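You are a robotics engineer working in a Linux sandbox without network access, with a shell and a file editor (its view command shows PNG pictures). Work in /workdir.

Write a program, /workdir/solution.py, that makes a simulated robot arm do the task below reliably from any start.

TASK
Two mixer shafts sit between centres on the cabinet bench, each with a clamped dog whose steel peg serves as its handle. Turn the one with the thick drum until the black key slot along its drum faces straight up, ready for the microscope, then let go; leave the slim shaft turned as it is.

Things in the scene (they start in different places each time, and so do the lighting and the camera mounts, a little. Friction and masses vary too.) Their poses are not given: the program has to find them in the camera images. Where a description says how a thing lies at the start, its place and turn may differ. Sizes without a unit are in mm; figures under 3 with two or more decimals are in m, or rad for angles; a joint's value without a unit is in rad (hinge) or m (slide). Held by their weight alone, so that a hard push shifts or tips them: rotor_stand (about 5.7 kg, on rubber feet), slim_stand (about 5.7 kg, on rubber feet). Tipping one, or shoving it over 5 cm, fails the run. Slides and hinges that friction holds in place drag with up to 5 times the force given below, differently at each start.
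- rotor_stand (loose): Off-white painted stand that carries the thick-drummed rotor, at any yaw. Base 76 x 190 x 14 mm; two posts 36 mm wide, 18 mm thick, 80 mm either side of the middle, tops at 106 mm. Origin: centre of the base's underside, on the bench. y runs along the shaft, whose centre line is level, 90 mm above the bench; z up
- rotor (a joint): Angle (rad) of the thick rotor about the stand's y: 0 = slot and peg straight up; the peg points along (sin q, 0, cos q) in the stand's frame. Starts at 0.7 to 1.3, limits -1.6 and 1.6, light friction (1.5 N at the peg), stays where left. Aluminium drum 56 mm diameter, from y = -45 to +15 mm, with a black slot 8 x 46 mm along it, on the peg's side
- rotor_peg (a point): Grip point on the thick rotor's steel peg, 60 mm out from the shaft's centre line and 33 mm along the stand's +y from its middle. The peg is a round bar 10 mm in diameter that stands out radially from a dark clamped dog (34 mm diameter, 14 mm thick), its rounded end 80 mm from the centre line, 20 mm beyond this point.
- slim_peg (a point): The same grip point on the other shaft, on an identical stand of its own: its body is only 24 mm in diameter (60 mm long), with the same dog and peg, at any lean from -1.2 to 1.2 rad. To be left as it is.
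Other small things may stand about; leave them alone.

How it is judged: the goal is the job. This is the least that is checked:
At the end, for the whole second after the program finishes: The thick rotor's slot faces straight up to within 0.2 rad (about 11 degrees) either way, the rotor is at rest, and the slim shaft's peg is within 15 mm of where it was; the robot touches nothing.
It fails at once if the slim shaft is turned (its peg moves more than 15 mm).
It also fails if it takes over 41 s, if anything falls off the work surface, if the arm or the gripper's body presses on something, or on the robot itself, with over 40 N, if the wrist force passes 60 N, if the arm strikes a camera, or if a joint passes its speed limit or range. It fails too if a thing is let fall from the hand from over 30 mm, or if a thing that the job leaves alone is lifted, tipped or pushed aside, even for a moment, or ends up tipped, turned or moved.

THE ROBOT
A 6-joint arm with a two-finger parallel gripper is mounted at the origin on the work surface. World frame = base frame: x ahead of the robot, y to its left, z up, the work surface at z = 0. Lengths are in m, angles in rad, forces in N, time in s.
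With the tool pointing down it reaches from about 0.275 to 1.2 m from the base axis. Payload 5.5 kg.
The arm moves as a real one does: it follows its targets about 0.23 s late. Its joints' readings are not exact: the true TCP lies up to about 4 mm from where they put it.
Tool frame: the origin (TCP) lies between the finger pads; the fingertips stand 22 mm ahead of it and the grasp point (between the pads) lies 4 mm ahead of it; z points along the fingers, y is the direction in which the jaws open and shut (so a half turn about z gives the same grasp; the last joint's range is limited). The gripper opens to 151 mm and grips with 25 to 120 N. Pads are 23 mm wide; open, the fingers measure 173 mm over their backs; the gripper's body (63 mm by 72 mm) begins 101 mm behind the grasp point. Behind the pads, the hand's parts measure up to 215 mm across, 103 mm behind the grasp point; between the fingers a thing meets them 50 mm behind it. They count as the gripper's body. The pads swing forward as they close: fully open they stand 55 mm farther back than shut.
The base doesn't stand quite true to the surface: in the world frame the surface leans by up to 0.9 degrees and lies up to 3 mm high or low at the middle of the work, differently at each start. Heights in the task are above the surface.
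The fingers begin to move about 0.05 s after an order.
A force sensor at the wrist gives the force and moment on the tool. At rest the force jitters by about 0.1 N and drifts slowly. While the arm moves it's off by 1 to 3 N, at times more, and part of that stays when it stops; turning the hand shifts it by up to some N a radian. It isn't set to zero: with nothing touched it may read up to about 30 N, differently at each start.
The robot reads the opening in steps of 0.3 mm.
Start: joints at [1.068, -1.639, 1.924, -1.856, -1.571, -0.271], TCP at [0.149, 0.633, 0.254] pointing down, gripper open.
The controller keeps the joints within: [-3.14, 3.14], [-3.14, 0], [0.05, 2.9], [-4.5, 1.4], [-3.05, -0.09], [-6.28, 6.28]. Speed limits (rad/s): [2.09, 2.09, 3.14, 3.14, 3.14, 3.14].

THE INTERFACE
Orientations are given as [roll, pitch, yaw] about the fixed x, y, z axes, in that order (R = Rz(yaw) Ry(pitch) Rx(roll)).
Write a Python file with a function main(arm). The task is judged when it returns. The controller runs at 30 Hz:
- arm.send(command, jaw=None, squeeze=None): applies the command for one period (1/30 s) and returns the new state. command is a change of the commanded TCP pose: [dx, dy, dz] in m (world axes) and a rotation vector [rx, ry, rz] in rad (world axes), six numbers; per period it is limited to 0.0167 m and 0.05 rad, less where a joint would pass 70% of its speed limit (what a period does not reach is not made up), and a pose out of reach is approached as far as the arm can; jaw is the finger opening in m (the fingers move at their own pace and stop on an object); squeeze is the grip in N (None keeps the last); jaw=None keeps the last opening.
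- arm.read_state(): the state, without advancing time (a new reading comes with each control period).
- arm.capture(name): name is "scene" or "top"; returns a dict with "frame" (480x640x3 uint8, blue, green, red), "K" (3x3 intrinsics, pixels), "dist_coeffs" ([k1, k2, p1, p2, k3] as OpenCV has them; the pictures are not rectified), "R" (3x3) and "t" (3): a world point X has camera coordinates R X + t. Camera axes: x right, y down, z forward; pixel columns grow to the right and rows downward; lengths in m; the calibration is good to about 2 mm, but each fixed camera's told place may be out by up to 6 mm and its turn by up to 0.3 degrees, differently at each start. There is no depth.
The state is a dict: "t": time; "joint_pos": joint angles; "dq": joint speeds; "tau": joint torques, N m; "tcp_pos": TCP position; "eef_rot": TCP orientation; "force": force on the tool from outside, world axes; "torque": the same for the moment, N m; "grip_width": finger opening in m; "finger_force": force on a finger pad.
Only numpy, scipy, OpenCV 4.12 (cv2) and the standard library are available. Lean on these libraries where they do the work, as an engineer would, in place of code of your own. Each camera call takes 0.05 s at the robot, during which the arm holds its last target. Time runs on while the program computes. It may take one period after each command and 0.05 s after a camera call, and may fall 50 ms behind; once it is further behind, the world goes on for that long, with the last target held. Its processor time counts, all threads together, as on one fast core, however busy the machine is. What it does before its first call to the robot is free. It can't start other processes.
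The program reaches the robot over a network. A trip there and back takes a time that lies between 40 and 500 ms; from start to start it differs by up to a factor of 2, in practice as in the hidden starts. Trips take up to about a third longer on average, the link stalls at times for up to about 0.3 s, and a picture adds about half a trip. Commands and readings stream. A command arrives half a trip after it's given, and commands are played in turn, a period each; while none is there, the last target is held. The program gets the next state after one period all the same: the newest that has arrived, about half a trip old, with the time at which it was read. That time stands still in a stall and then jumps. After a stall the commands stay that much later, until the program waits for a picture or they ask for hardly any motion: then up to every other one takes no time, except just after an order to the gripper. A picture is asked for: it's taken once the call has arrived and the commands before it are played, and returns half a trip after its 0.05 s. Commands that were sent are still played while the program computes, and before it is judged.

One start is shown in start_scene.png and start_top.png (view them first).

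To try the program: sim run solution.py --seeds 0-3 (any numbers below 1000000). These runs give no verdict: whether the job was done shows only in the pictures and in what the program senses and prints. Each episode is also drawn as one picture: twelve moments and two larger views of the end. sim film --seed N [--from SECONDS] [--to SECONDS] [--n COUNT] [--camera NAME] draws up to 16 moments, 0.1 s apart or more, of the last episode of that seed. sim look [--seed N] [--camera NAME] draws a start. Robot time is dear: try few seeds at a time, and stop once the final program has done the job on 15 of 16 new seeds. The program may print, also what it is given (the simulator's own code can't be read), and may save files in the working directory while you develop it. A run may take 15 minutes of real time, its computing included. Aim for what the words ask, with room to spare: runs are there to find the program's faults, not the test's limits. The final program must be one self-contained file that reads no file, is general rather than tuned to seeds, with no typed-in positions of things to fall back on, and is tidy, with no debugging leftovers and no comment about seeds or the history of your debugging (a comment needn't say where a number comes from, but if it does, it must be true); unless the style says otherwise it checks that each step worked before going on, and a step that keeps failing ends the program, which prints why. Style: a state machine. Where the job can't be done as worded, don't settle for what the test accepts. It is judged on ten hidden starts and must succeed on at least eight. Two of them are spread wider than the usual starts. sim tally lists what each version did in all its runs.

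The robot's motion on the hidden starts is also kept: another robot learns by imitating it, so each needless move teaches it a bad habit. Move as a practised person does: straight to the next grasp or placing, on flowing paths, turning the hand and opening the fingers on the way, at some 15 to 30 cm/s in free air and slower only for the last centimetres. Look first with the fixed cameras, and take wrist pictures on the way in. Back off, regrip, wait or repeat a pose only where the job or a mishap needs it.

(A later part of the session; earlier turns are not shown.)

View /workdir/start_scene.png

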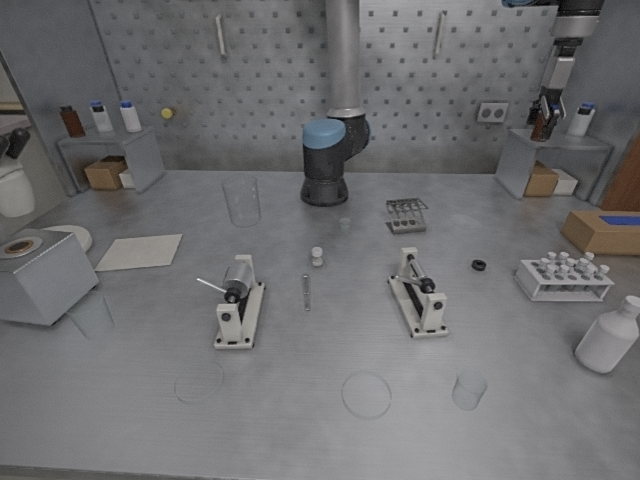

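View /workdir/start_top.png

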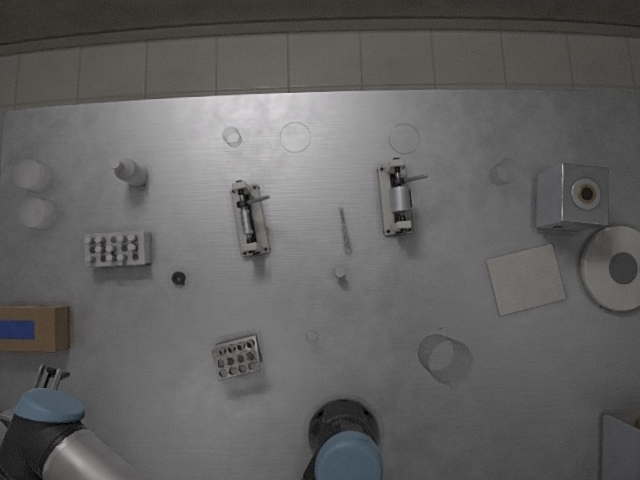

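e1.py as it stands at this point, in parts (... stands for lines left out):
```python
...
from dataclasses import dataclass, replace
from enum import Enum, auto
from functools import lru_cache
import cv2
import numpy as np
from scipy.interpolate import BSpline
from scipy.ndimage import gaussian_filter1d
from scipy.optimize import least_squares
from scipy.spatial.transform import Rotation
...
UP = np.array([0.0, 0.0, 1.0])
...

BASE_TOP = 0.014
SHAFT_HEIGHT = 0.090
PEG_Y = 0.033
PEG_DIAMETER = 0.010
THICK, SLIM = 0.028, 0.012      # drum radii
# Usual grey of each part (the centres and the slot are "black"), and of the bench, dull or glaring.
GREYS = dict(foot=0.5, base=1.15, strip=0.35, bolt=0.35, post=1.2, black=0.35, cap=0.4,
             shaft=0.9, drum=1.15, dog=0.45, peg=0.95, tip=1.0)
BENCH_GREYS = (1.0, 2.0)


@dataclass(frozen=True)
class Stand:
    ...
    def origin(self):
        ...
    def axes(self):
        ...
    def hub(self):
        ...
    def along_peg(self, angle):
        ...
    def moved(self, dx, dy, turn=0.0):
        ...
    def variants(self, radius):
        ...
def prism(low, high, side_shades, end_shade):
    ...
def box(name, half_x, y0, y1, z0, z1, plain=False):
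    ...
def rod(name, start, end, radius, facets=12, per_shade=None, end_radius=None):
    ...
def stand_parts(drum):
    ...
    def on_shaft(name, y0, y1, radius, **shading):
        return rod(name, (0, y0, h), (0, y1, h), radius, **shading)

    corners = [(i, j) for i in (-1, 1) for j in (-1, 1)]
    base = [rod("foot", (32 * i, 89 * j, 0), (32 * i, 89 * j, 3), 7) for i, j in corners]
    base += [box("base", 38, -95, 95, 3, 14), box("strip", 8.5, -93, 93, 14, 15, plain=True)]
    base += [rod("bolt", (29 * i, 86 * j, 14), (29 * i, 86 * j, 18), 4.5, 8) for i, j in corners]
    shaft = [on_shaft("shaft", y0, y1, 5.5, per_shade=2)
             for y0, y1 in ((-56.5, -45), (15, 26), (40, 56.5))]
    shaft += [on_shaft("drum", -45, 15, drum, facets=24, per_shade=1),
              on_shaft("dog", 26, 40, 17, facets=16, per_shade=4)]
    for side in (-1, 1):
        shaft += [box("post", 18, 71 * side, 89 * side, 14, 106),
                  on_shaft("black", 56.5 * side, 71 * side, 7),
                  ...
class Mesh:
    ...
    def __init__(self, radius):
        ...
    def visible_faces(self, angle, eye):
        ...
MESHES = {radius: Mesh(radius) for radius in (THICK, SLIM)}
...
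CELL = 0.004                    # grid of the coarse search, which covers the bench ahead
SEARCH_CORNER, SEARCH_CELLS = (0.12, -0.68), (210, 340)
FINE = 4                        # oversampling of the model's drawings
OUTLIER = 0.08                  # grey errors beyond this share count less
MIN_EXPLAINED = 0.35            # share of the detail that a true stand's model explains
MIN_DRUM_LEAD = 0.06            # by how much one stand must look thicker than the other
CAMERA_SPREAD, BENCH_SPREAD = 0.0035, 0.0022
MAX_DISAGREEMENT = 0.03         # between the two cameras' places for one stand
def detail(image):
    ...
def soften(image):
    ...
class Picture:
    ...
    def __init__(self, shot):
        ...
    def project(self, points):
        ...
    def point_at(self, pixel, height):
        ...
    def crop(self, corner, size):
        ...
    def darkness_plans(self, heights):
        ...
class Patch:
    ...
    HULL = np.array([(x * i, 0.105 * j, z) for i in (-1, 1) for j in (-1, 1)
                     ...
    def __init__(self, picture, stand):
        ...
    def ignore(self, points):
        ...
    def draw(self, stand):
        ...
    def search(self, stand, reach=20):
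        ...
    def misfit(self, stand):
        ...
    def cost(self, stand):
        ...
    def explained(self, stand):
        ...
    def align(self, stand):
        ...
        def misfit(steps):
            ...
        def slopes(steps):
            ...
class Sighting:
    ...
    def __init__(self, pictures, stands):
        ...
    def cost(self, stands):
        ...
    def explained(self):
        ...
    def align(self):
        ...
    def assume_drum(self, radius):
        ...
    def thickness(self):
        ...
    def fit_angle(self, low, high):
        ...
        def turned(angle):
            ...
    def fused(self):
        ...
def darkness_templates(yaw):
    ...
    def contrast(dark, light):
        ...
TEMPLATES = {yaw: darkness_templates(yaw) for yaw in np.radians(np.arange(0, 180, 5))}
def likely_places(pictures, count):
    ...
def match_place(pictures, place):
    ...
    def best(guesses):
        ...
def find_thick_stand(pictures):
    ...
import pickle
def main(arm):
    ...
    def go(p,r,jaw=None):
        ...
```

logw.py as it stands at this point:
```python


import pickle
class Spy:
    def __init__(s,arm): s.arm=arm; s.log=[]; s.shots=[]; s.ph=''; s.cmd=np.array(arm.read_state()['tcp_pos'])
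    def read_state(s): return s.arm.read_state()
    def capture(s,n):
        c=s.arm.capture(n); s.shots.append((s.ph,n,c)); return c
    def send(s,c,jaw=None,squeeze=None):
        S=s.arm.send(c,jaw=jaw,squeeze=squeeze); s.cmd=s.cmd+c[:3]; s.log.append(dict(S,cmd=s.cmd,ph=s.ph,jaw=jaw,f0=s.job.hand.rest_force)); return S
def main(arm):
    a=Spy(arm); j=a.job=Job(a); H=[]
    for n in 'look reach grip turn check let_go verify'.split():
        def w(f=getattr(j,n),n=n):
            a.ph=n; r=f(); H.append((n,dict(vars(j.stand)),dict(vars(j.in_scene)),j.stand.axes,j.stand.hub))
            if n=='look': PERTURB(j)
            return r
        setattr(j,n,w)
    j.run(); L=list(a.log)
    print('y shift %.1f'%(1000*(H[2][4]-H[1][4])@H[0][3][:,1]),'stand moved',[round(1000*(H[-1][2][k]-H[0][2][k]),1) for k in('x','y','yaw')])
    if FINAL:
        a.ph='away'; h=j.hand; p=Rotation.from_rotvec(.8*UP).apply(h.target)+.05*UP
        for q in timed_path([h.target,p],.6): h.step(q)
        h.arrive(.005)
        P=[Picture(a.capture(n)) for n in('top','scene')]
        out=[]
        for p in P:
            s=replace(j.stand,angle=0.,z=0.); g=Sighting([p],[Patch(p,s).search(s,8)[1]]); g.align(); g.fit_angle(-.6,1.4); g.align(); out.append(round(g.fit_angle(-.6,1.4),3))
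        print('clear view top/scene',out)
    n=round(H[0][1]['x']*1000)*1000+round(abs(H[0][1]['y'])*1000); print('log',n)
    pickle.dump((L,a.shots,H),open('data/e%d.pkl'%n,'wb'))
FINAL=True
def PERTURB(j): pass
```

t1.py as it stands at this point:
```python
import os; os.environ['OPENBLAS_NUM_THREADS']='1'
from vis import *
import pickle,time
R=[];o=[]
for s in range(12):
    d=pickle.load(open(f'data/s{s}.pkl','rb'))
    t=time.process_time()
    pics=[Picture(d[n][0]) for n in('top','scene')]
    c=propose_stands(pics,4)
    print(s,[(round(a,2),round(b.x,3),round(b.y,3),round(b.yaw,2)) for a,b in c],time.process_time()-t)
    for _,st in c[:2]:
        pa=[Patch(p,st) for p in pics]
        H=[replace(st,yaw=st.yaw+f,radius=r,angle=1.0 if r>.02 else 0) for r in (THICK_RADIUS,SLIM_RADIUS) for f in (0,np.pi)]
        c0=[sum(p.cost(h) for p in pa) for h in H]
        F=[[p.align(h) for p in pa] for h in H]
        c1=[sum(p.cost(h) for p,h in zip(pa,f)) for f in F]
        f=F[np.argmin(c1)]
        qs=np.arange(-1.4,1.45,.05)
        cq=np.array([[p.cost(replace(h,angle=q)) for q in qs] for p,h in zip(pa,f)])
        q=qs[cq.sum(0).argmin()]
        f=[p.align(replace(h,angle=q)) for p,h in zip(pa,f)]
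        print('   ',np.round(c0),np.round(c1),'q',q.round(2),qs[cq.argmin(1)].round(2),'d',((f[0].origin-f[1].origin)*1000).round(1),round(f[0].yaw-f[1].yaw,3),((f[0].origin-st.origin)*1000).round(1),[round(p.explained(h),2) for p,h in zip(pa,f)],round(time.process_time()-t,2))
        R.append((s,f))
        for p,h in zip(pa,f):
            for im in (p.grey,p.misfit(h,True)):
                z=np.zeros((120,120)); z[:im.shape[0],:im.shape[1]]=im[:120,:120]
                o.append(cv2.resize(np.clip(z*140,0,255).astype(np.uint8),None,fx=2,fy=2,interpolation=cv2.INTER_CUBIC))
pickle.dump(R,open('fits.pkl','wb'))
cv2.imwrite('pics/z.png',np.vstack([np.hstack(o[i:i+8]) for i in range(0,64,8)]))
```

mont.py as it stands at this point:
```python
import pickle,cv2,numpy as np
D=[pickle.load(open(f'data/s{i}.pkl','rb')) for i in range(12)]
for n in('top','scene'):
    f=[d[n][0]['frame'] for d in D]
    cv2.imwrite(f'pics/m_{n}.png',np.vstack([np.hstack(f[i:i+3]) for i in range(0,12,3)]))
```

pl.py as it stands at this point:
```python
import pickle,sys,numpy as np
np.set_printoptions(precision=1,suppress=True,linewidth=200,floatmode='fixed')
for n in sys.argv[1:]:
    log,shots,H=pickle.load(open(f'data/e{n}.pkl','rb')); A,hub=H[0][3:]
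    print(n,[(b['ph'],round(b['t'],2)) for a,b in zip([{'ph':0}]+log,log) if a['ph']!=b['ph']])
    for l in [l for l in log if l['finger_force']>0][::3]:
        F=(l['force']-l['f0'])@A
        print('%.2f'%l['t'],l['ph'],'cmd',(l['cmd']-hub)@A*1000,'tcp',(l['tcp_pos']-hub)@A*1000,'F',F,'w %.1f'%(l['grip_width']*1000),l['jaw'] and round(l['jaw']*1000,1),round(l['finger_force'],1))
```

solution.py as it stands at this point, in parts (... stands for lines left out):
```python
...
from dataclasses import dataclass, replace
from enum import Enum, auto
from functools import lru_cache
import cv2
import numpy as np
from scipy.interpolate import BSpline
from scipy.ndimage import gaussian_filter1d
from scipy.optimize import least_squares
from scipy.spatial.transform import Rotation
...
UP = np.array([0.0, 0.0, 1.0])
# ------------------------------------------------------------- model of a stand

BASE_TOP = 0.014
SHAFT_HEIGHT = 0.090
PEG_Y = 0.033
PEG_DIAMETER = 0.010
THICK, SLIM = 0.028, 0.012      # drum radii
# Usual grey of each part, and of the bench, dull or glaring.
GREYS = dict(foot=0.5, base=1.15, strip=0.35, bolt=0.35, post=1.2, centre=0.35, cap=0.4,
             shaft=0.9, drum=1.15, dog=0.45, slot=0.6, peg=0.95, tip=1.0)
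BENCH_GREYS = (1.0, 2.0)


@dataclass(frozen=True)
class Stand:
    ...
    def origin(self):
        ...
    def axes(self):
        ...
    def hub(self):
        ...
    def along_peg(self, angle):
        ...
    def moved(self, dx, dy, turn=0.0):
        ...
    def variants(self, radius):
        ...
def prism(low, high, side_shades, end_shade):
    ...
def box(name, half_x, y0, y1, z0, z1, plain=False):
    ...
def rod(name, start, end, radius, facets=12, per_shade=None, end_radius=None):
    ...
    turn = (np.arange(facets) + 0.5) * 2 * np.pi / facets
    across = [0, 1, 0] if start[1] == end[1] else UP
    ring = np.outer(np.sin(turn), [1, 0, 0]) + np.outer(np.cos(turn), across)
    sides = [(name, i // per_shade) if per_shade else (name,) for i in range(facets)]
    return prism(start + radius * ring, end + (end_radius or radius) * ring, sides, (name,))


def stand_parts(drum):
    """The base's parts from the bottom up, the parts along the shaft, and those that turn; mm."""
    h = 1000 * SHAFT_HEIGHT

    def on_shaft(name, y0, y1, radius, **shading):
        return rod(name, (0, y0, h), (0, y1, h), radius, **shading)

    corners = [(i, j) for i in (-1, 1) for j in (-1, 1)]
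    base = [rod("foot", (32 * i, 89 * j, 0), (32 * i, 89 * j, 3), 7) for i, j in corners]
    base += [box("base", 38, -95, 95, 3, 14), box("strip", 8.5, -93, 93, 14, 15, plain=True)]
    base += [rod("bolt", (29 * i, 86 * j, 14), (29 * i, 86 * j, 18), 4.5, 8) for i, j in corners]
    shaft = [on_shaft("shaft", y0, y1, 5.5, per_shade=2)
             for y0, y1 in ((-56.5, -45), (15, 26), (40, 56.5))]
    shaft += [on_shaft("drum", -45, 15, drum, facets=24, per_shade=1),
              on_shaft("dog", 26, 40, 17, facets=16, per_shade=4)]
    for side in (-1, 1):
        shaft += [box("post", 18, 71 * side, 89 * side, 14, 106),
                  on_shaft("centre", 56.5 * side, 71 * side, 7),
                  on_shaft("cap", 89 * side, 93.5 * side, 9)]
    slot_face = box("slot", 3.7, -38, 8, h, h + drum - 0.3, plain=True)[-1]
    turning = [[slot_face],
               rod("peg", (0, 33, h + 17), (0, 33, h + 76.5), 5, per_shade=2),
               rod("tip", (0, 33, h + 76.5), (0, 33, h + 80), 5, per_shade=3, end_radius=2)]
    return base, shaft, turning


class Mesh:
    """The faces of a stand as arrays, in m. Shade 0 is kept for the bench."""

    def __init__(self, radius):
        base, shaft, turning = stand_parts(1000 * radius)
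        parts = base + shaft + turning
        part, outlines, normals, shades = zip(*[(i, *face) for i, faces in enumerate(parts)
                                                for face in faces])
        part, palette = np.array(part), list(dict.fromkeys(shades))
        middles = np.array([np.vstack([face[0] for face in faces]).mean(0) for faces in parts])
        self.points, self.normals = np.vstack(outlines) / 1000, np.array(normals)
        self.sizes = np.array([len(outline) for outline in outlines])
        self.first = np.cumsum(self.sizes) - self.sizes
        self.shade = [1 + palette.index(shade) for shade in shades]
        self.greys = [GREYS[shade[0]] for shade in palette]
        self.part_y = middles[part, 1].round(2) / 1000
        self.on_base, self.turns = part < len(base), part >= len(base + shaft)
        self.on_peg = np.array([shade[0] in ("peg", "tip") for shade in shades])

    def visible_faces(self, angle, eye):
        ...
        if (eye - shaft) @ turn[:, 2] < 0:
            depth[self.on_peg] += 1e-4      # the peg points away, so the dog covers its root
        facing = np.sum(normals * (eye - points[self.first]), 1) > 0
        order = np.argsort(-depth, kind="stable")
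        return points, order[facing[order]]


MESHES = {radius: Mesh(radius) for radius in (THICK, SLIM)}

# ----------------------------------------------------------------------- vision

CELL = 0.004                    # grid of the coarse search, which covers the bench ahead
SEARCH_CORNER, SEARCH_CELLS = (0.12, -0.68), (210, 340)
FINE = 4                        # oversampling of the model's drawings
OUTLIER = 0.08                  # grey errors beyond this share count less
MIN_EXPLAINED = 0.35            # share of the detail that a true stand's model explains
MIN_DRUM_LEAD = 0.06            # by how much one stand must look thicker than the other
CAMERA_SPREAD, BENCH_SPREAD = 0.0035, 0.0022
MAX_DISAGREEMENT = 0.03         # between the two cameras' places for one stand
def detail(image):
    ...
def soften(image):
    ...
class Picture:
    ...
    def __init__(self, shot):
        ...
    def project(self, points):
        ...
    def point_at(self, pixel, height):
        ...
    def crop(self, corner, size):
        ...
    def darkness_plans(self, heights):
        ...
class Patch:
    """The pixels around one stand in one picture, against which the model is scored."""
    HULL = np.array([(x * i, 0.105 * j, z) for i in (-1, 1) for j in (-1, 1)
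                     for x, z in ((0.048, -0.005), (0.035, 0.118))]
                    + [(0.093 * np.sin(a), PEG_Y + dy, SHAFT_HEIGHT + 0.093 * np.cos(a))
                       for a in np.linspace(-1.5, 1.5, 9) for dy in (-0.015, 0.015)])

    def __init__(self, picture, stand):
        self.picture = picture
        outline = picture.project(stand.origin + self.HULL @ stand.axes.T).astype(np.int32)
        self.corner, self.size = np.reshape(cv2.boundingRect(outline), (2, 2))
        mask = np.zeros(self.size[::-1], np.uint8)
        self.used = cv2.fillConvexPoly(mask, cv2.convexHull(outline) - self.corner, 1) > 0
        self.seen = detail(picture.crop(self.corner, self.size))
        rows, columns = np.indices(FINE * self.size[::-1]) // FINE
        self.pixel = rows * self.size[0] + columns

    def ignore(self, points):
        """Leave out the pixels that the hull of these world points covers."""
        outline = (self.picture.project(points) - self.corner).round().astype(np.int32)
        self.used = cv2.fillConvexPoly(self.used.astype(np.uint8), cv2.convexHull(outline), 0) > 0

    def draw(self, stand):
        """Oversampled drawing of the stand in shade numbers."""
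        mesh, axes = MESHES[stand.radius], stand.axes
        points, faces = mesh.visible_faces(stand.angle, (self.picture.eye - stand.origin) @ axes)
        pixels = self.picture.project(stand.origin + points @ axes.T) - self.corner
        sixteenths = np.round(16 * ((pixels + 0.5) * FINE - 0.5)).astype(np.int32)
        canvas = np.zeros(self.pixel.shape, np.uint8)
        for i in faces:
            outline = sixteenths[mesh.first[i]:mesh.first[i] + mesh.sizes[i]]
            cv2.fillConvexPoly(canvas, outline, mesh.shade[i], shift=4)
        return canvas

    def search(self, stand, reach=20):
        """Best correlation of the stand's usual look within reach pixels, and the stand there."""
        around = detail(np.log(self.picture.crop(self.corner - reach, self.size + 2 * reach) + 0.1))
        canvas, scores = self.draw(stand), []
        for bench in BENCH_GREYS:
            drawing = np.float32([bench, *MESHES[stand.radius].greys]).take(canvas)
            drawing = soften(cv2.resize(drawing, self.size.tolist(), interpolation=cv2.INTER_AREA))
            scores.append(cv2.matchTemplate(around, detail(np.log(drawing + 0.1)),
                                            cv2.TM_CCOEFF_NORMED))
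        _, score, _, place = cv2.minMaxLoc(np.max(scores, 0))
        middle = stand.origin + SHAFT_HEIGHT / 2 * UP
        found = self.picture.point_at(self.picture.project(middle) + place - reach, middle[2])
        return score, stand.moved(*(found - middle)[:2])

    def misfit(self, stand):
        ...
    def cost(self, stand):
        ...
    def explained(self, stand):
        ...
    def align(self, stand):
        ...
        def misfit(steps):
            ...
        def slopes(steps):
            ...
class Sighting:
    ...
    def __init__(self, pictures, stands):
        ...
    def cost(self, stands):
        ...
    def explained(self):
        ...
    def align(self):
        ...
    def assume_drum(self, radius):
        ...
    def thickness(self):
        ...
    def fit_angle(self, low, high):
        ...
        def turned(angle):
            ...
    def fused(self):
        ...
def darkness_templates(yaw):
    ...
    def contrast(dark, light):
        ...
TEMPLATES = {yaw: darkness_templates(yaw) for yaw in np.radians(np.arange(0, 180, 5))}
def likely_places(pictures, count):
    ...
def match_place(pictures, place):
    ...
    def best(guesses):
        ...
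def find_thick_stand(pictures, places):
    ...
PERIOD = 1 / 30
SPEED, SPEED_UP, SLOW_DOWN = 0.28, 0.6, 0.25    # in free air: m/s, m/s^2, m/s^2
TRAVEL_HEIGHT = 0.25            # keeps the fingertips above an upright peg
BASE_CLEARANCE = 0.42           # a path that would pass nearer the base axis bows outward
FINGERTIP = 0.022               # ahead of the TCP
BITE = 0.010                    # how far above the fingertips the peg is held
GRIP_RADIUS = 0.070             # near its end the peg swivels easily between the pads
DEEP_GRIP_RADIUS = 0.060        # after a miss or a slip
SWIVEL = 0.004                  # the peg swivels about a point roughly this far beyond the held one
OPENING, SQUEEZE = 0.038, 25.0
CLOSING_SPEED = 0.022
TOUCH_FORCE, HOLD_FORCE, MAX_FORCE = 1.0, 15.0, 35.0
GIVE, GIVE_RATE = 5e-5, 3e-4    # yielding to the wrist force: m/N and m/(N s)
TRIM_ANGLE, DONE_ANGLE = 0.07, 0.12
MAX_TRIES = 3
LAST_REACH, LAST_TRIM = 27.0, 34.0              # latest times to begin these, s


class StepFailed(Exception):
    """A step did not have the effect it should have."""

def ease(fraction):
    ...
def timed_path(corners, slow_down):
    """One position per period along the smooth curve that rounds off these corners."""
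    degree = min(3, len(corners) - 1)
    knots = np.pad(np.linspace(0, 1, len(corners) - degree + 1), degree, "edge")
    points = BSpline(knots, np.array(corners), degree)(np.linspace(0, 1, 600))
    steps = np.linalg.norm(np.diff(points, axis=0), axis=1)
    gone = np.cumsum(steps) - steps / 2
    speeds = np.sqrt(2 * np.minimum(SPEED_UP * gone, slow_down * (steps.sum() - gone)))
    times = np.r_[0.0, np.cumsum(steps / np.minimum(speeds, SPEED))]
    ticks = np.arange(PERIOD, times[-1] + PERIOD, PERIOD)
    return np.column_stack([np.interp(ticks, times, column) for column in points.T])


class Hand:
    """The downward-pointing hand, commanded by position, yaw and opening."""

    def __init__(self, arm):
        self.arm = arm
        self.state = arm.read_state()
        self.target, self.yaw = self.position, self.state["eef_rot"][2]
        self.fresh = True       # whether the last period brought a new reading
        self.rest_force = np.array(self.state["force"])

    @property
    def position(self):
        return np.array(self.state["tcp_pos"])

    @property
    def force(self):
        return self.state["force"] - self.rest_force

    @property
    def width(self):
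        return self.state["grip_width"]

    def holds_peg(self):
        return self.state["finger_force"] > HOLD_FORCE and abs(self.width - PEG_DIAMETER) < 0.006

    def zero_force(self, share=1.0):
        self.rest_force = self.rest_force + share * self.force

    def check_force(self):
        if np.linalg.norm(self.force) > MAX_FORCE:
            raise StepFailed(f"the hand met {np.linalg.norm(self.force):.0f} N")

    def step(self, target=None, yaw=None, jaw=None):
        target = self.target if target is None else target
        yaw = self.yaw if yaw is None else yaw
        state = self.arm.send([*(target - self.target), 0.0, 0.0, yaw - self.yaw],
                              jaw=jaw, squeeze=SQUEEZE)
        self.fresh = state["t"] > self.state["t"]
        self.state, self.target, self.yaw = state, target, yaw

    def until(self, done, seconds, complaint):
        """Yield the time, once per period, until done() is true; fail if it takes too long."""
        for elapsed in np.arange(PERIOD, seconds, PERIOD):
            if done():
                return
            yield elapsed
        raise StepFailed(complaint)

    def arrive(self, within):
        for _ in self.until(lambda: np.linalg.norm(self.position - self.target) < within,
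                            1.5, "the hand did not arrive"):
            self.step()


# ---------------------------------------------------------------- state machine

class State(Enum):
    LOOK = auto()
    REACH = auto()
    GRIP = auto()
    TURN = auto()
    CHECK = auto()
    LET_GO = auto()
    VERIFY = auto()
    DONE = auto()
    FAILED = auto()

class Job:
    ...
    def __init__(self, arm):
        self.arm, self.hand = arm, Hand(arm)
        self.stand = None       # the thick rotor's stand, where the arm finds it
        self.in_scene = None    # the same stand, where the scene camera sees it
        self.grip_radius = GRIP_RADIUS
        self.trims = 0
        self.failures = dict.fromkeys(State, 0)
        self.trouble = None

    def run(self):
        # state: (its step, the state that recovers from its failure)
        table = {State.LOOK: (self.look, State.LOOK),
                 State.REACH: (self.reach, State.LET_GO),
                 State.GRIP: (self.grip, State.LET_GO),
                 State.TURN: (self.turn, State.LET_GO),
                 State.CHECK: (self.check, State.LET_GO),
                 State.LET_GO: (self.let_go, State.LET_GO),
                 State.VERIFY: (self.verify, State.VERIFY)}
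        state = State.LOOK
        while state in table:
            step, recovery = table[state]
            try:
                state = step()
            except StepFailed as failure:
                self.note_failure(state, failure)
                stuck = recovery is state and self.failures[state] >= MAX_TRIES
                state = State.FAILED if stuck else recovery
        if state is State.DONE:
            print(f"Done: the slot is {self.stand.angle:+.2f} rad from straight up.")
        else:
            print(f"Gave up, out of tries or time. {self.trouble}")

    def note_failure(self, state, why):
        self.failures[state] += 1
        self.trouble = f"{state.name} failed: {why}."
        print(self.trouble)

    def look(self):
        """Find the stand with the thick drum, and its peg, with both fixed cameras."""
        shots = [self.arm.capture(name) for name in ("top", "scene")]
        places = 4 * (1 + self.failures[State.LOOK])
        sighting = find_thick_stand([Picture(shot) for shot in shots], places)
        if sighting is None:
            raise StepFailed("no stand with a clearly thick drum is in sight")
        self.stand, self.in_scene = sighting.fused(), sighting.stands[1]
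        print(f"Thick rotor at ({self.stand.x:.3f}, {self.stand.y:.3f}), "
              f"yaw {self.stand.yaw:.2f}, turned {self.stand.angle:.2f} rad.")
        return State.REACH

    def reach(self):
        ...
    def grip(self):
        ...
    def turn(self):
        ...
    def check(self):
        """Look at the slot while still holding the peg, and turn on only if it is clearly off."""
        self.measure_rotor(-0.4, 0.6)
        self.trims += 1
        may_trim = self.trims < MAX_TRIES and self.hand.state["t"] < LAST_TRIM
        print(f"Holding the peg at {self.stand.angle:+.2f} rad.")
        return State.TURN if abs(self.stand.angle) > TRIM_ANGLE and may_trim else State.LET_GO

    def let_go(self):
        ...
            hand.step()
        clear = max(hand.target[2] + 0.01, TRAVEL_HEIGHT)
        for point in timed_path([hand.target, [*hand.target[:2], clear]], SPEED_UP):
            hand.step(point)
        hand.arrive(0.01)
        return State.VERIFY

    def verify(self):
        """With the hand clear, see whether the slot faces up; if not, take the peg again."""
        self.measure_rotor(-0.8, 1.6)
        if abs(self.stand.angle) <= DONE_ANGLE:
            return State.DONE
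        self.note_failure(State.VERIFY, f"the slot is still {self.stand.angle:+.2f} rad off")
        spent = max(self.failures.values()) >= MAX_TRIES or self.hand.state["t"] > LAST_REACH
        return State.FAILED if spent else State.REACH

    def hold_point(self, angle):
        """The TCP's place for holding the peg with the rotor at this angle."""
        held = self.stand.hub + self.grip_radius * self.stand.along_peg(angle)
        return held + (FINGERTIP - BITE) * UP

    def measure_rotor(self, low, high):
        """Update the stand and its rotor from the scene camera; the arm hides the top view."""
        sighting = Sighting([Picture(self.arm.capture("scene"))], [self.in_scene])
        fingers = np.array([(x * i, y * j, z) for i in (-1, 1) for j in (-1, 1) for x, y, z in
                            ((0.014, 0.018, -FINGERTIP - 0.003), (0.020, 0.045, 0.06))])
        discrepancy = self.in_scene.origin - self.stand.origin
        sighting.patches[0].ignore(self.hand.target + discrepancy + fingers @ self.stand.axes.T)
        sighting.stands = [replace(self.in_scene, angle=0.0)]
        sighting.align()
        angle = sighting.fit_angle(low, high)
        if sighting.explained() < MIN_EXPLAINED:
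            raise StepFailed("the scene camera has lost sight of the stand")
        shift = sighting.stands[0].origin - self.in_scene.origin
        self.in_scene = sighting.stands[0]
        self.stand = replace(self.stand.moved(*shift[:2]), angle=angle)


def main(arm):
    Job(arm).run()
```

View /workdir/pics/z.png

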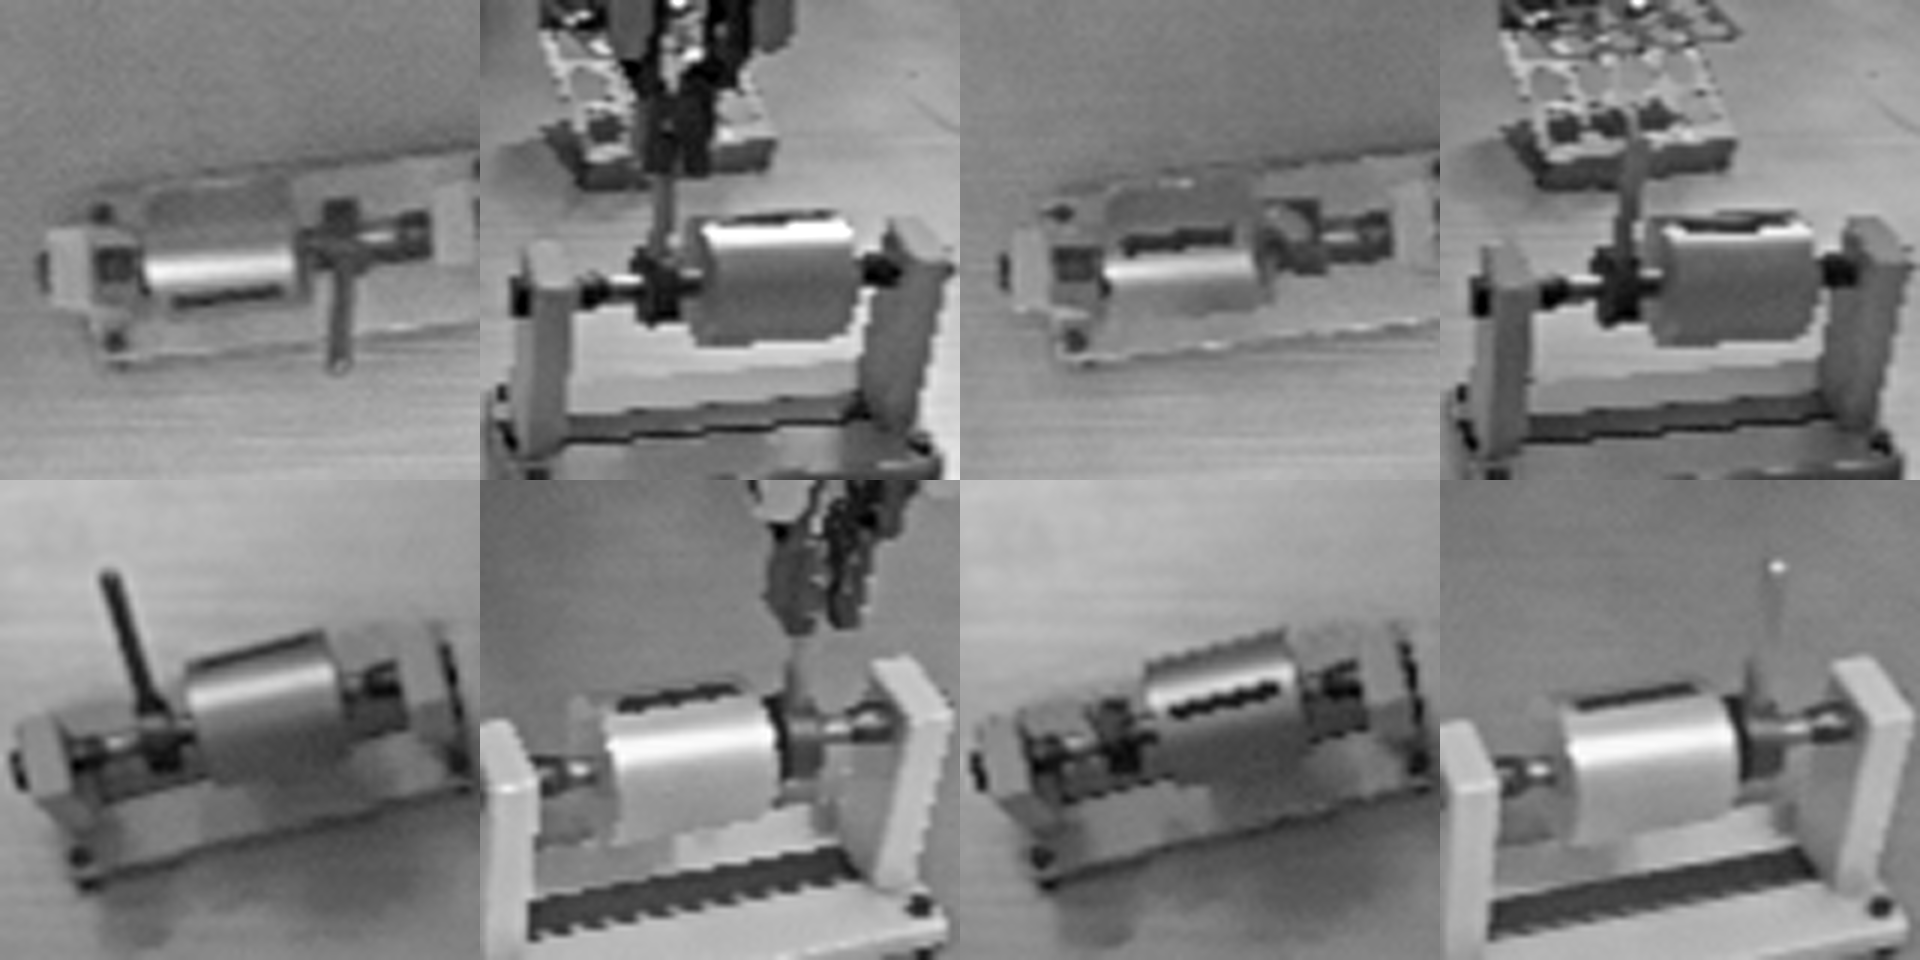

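```bash
cd /workdir; python3 - <<'E'
s=open('t6.py').read()
a=s.index("        ends=[");b=s.index("\n",a)
s=s[:a]+"        ends=[c for z,a,b,c in zip(log,log[1:],log[2:],log[2:]) if a['ph']=='turn' and (b['ph']=='let_go' or (z['ph']=='turn' and np.all(z['cmd']==a['cmd']) and np.any(a['cmd']!=b['cmd'])) or (b['t']-a['t']>.2 and np.linalg.norm(a['cmd']-b['cmd'])<.0002))]; assert len(ends)==sum(x[0]=='check' for x in shots),(n,len(ends))"+s[b:]
open('t6.py','w').write(s)
E
python3 t6.py 2>&1 | tail -22
```

```text
[[ 0.15 -0.01 -0.01  0.05  0.05  0.07 -0.02 -0.02  0.03 -0.05 -0.05  0.00  0.00 -0.02 -0.02 -0.03  0.08  0.08 -0.01 -0.01  0.02 -0.16 -0.11 -0.11 -0.01 -0.01]
 [ 0.61  0.61  0.61  0.72  0.72  0.93  0.93  0.93  0.62  0.62  0.62  0.83  0.83  0.97  0.97  0.66  0.66  0.66  0.93  0.93  0.61  0.61  0.61  0.61  0.76  0.76]
 [ 0.00  1.00  9.00  0.00  9.00  0.00  1.00  9.00  0.00  1.00  9.00  0.00  9.00  0.00  9.00  0.00  1.00  9.00  0.00  9.00  0.00  1.00  2.00  9.00  0.00  9.00]]
own rms 0.204
 [ 0.08  0.08  0.06  0.01  0.01  0.04  0.00 -0.01  0.04  0.04  0.02  0.03  0.01 -0.01 -0.04 -0.10 -0.10 -0.07 -0.01 -0.02  0.17  0.08  0.08  0.09  0.70  0.70]
tied rms 0.134
 [ 0.06  0.07  0.06  0.01  0.01  0.05  0.01 -0.01  0.04  0.04  0.02  0.03  0.01 -0.01 -0.04 -0.12 -0.10 -0.09 -0.01 -0.02  0.15  0.09  0.08  0.61 -0.05 -0.06]
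tied_noal rms 0.134
 [ 0.07  0.08  0.08  0.01  0.01  0.05  0.01 -0.01  0.04  0.03  0.02  0.03  0.01 -0.01 -0.04 -0.13 -0.11 -0.10 -0.02 -0.03  0.15  0.06  0.08  0.60 -0.05 -0.06]
tied_res rms 0.064
 [ 0.07  0.08  0.08  0.01  0.02  0.04  0.04  0.00  0.04  0.04  0.02  0.03  0.02 -0.01 -0.04 -0.14 -0.11 -0.09 -0.02 -0.03  0.15  0.05  0.05  0.07 -0.04 -0.06]
tied_res_f2 rms 0.057
 [ 0.06  0.08  0.08  0.01  0.01  0.04  0.03  0.00  0.03  0.04  0.03  0.03  0.01 -0.02 -0.04 -0.10 -0.10 -0.09 -0.02 -0.03  0.15  0.04  0.03  0.05 -0.03 -0.04]
tied_res_f3 rms 0.056
 [ 0.07  0.08  0.08  0.00  0.00  0.05  0.03  0.00  0.04  0.05  0.02  0.03  0.01 -0.01 -0.04 -0.10 -0.09 -0.08 -0.02 -0.03  0.11  0.05  0.06  0.07 -0.03 -0.05]
tied_res_h rms 0.048
 [ 0.02  0.05  0.04 -0.02 -0.02  0.02  0.03 -0.01  0.07  0.07  0.07  0.01  0.00  0.00 -0.03 -0.08 -0.09 -0.08 -0.03 -0.04  0.11  0.02  0.02  0.03 -0.01 -0.01]
tied_noal_h rms 0.263
 [ 0.02  0.05  0.04 -0.02 -0.02  0.03  0.00 -0.02  0.06  0.07  0.05  0.01  0.00 -0.01 -0.03 -0.08 -0.09 -0.06 -0.04 -0.04  0.11  0.04  0.04  1.32 -0.02 -0.02]
tied_res_f3h rms 0.041
 [ 0.02  0.05  0.04 -0.03 -0.03  0.03  0.03 -0.02  0.07  0.08  0.07  0.00 -0.01  0.00 -0.03 -0.05 -0.06 -0.05 -0.03 -0.04  0.07  0.02  0.02  0.04  0.00 -0.01]
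```

```bash
cd /workdir; python3 - <<'E'
def R(a,b):
    global s
    assert a in s,a
    s=s.replace(a,b)
s=open('part1.py').read()
R('''def stand_parts(drum):''','''def stand_parts(drum, shiny):''')
R("facets=24, per_shade=1","facets=24, per_shade=1 if shiny else None")
R('box("slot", 3.7, -38, 8, h, h + drum - 0.3','box("black", 3.7, -38, 8, h, h + drum + 0.1')
R('slot=0.6, ','');R('centre=0.35','black=0.35');R('on_shaft("centre"','on_shaft("black"')
R("# Usual grey of each part,",'# Usual grey of each part (centres and slot share "black"),')
R('''def __init__(self, radius):
        base, shaft, turning = stand_parts(1000 * radius)''','''def __init__(self, radius, shiny=True):
        base, shaft, turning = stand_parts(1000 * radius, shiny)''')
R("for radius in (THICK, SLIM)}\n","for radius in (THICK, SLIM)}\nMATT_MESHES = {THICK: Mesh(THICK, shiny=False)}\n")
R('''    def __init__(self, picture, stand):
        self.picture = picture
''','''    def __init__(self, picture, stand):
        self.picture, self.meshes = picture, MESHES
''')
R("mesh, axes = MESHES[","mesh, axes = self.meshes[");R("*MESHES[stand","*self.meshes[stand")
R('''    def draw(self''','''    def discount(self, earlier, stand):
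        """Take out the glare and clutter of an earlier picture of this patch's stand."""
        before = Patch(earlier, stand)
        self.meshes = before.meshes = MATT_MESHES
        self.seen[before.used] -= 0.8 * before.misfit(stand)

    def draw(self''')
open('part1.py','w').write(s)

s=open('part2.py').read()
R("TRIM_ANGLE, DONE_ANGLE = 0.07, 0.12\n","TRIM_ANGLE, DONE_ANGLE = 0.06, 0.08\nSCENE_DOUBT = 0.03              # error of the scene camera's angle when it looks along the shaft\nASIDE = 0.8                     # swing about the base that takes the arm out of the top view\n")
R("    VERIFY = auto()\n","    VERIFY = auto()\n    STAND_ASIDE = auto()\n    LOOK_AGAIN = auto()\n")
R("        self.in_scene = None    # the same stand, where the scene camera sees it\n","        self.sighting = None    # the same stand, as both cameras last saw it\n        self.home = self.hand.position\n")
R("State.VERIFY: (self.verify, State.VERIFY)}","State.VERIFY: (self.verify, State.STAND_ASIDE),\n                 State.STAND_ASIDE: (self.stand_aside, State.FAILED),\n                 State.LOOK_AGAIN: (self.look_again, State.LOOK_AGAIN)}")
a=s.index("        if state is State.DONE:");b=s.index("    def note_failure")
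s=s[:a]+'''        print("Done: the slot faces up." if state is State.DONE else f"Gave up. {self.trouble}")

'''+s[b:]
R('''        shots = [self.arm.capture(name) for name in ("top", "scene")]
        places = 4 * (1 + self.failures[State.LOOK])
        sighting = find_thick_stand([Picture(shot) for shot in shots], places)
''','''        sighting = find_thick_stand(self.pictures(), places=4 * (1 + self.failures[State.LOOK]))
''')
R("self.stand, self.in_scene = sighting.fused(), sighting.stands[1]","self.stand, self.sighting = sighting.fused(), sighting")
R("        self.measure_rotor(-0.4, 0.6)\n","        self.stand = replace(self.stand, angle=self.evident_lean(-0.4, 0.6))\n")
R('''        print(f"Holding the peg at {self.stand.angle:+.2f} rad.")\n''',"")
a=s.index("    def verify(");b=s.index("    def hold_point")
s=s[:a]+'''    def verify(self):
        """With the hand clear, see whether the slot faces up."""
        if abs(self.evident_lean(-0.8, 1.6)) > DONE_ANGLE:
            raise StepFailed("the slot does not seem to face up")
        return State.DONE

    def stand_aside(self):
        """Swing back towards where the arm started, so that the top camera sees the stand."""
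        hand = self.hand
        to_home = np.arctan2(self.home[1], self.home[0]) - np.arctan2(hand.target[1], hand.target[0])
        aside = Rotation.from_rotvec(min(ASIDE, to_home) * UP).apply(hand.target)
        for point in timed_path([hand.target, aside], SPEED_UP):
            hand.step(point)
            hand.check_force()
        hand.arrive(0.01)
        return State.LOOK_AGAIN

    def look_again(self):
        """Settle the doubt with both cameras; if the slot really is off, take the peg again."""
        sighting = Sighting(self.pictures(), self.sighting.stands)
        sighting.align()
        angle = sighting.fit_angle(-0.8, 1.6)
        if sighting.explained() < MIN_EXPLAINED:
            raise StepFailed("the cameras have lost sight of the stand")
        self.stand, self.sighting = sighting.fused(), sighting
        print(f"Both cameras see the slot at {angle:+.2f} rad.")
        if abs(angle) <= DONE_ANGLE:
            return State.DONE
        self.note_failure(State.LOOK_AGAIN, "the slot still does not face up")
        spent = max(self.failures.values()) >= MAX_TRIES or self.arm.read_state()["t"] > LAST_REACH
        return State.FAILED if spent else State.REACH

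    def pictures(self):
        return [Picture(self.arm.capture(name)) for name in ("top", "scene")]

'''+s[b:]
a=s.index("    def measure_rotor");b=s.index("\n\ndef main")
s=s[:a]+'''    def evident_lean(self, low, high):
        """The rotor's angle in the scene camera, less what that camera's error could explain.

        The arm hides the top view. The hand's travel is trusted unless the picture clearly
        disagrees, for seen from across the shaft the slot hardly moves as the drum turns.
        """
        earlier, seen = self.sighting.patches[-1].picture, self.sighting.stands[-1]
        sighting = Sighting([Picture(self.arm.capture("scene"))], [seen])
        fingers = np.array([(x * i, y * j, z) for i in (-1, 1) for j in (-1, 1) for x, y, z in
                            ((0.014, 0.018, -FINGERTIP - 0.003), (0.020, 0.045, 0.06))])
        tcp = self.hand.target + seen.origin - self.stand.origin
        sighting.patches[0].discount(earlier, seen)
        sighting.patches[0].ignore(tcp + fingers @ seen.axes.T)
        angle = sighting.fit_angle(low, high)
        if sighting.explained() < MIN_EXPLAINED:
            raise StepFailed("the scene camera has lost sight of the stand")
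        sight = (earlier.eye - seen.hub) @ seen.axes
        doubt = SCENE_DOUBT * (sight @ sight) / (sight[1:] @ sight[1:])
        print(f"The scene camera sees the slot at {angle:+.2f} rad, give or take {doubt:.2f}.")
        return angle - np.clip(angle, -doubt, doubt)
'''+s[b:]
open('part2.py','w').write(s)

s=open('logw.py').read()
R("j.in_scene","j.sighting.stands[1]");R("check let_go verify'","check let_go verify stand_aside look_again'")
open('logw.py','w').write(s)
E
cat part1.py part2.py > solution.py
cat > t7.py <<'E'
import os; os.environ['OPENBLAS_NUM_THREADS']='1'
from solution import *
import pickle
for i in range(12):
    d=pickle.load(open(f'data/s{i}.pkl','rb')); pics=[Picture(d[n][0]) for n in('top','scene')]
    g=find_thick_stand(pics,4); print(i,'%.2f %.2f'%(g.stands[0].angle,g.explained()),np.round([Sighting(pics,match_place(pics,p)[1]).thickness() for p in likely_places(pics,2)],2))
for n in (511085,609103,638196,535270,581269,479097,458117,480242,491246,605171):
    log,shots,H=pickle.load(open(f'data/e{n}.pkl','rb'))
    Q=[s[2] for s in shots[:2]+[x for x in shots if x[0]=='verify']+shots[-2:]]
    class A:
        def read_state(s): return log[-1]
        def capture(s,n): return Q.pop(0)
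    j=Job(A()); j.look(); print(j.verify(),j.look_again())
E
python3 t7.py
```

```text
0 1.17 0.69 [ 0.15 -0.2 ]
1 0.63 0.70 [ 0.05 -0.18]
2 1.09 0.75 [-0.11  0.24]
3 0.77 0.77 [ 0.14 -0.11]
4 1.02 0.65 [ 0.29 -0.36]
5 1.32 0.73 [-0.25  0.13]
6 0.79 0.71 [-0.19  0.3 ]
7 1.02 0.74 [ 0.2  -0.16]
8 1.00 0.73 [ 0.28 -0.34]
9 0.98 0.78 [-0.17  0.36]
10 1.27 0.73 [-0.2   0.22]
11 1.07 0.78 [ 0.25 -0.17]
Thick rotor at (0.511, 0.085), yaw 3.12, turned 1.17 rad.
The scene camera sees the slot at +0.04 rad, give or take 0.08.
Both cameras see the slot at +0.00 rad.
State.DONE State.DONE
Thick rotor at (0.609, -0.103), yaw 2.94, turned 0.64 rad.
The scene camera sees the slot at +0.03 rad, give or take 0.06.
Both cameras see the slot at +0.04 rad.
State.DONE State.DONE
Thick rotor at (0.638, 0.196), yaw 3.94, turned 1.09 rad.
The scene camera sees the slot at -0.03 rad, give or take 0.03.
Both cameras see the slot at -0.03 rad.
State.DONE State.DONE
Thick rotor at (0.535, -0.270), yaw 6.44, turned 0.77 rad.
The scene camera sees the slot at +0.00 rad, give or take 0.08.
Both cameras see the slot at -0.05 rad.
State.DONE State.DONE
Thick rotor at (0.581, 0.269), yaw 3.61, turned 1.02 rad.
The scene camera sees the slot at +0.00 rad, give or take 0.04.
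Both cameras see the slot at +0.01 rad.
State.DONE State.DONE
Thick rotor at (0.479, -0.097), yaw 5.18, turned 1.32 rad.
The scene camera sees the slot at -0.05 rad, give or take 0.03.
Both cameras see the slot at -0.02 rad.
State.DONE State.DONE
Thick rotor at (0.458, 0.117), yaw 5.72, turned 0.79 rad.
The scene camera sees the slot at +0.02 rad, give or take 0.07.
Both cameras see the slot at +0.05 rad.
State.DONE State.DONE
Thick rotor at (0.480, -0.242), yaw 4.66, turned 1.02 rad.
The scene camera sees the slot at -0.05 rad, give or take 0.03.
Both cameras see the slot at -0.02 rad.
State.DONE State.DONE
Thick rotor at (0.491, 0.246), yaw 3.23, turned 0.78 rad.
The scene camera sees the slot at -0.06 rad, give or take 0.08.
Both cameras see the slot at -0.08 rad.
State.DONE State.DONE
Thick rotor at (0.605, 0.171), yaw 0.25, turned 0.92 rad.
The scene camera sees the slot at -0.03 rad, give or take 0.05.
Both cameras see the slot at -0.02 rad.
State.DONE State.DONE
```

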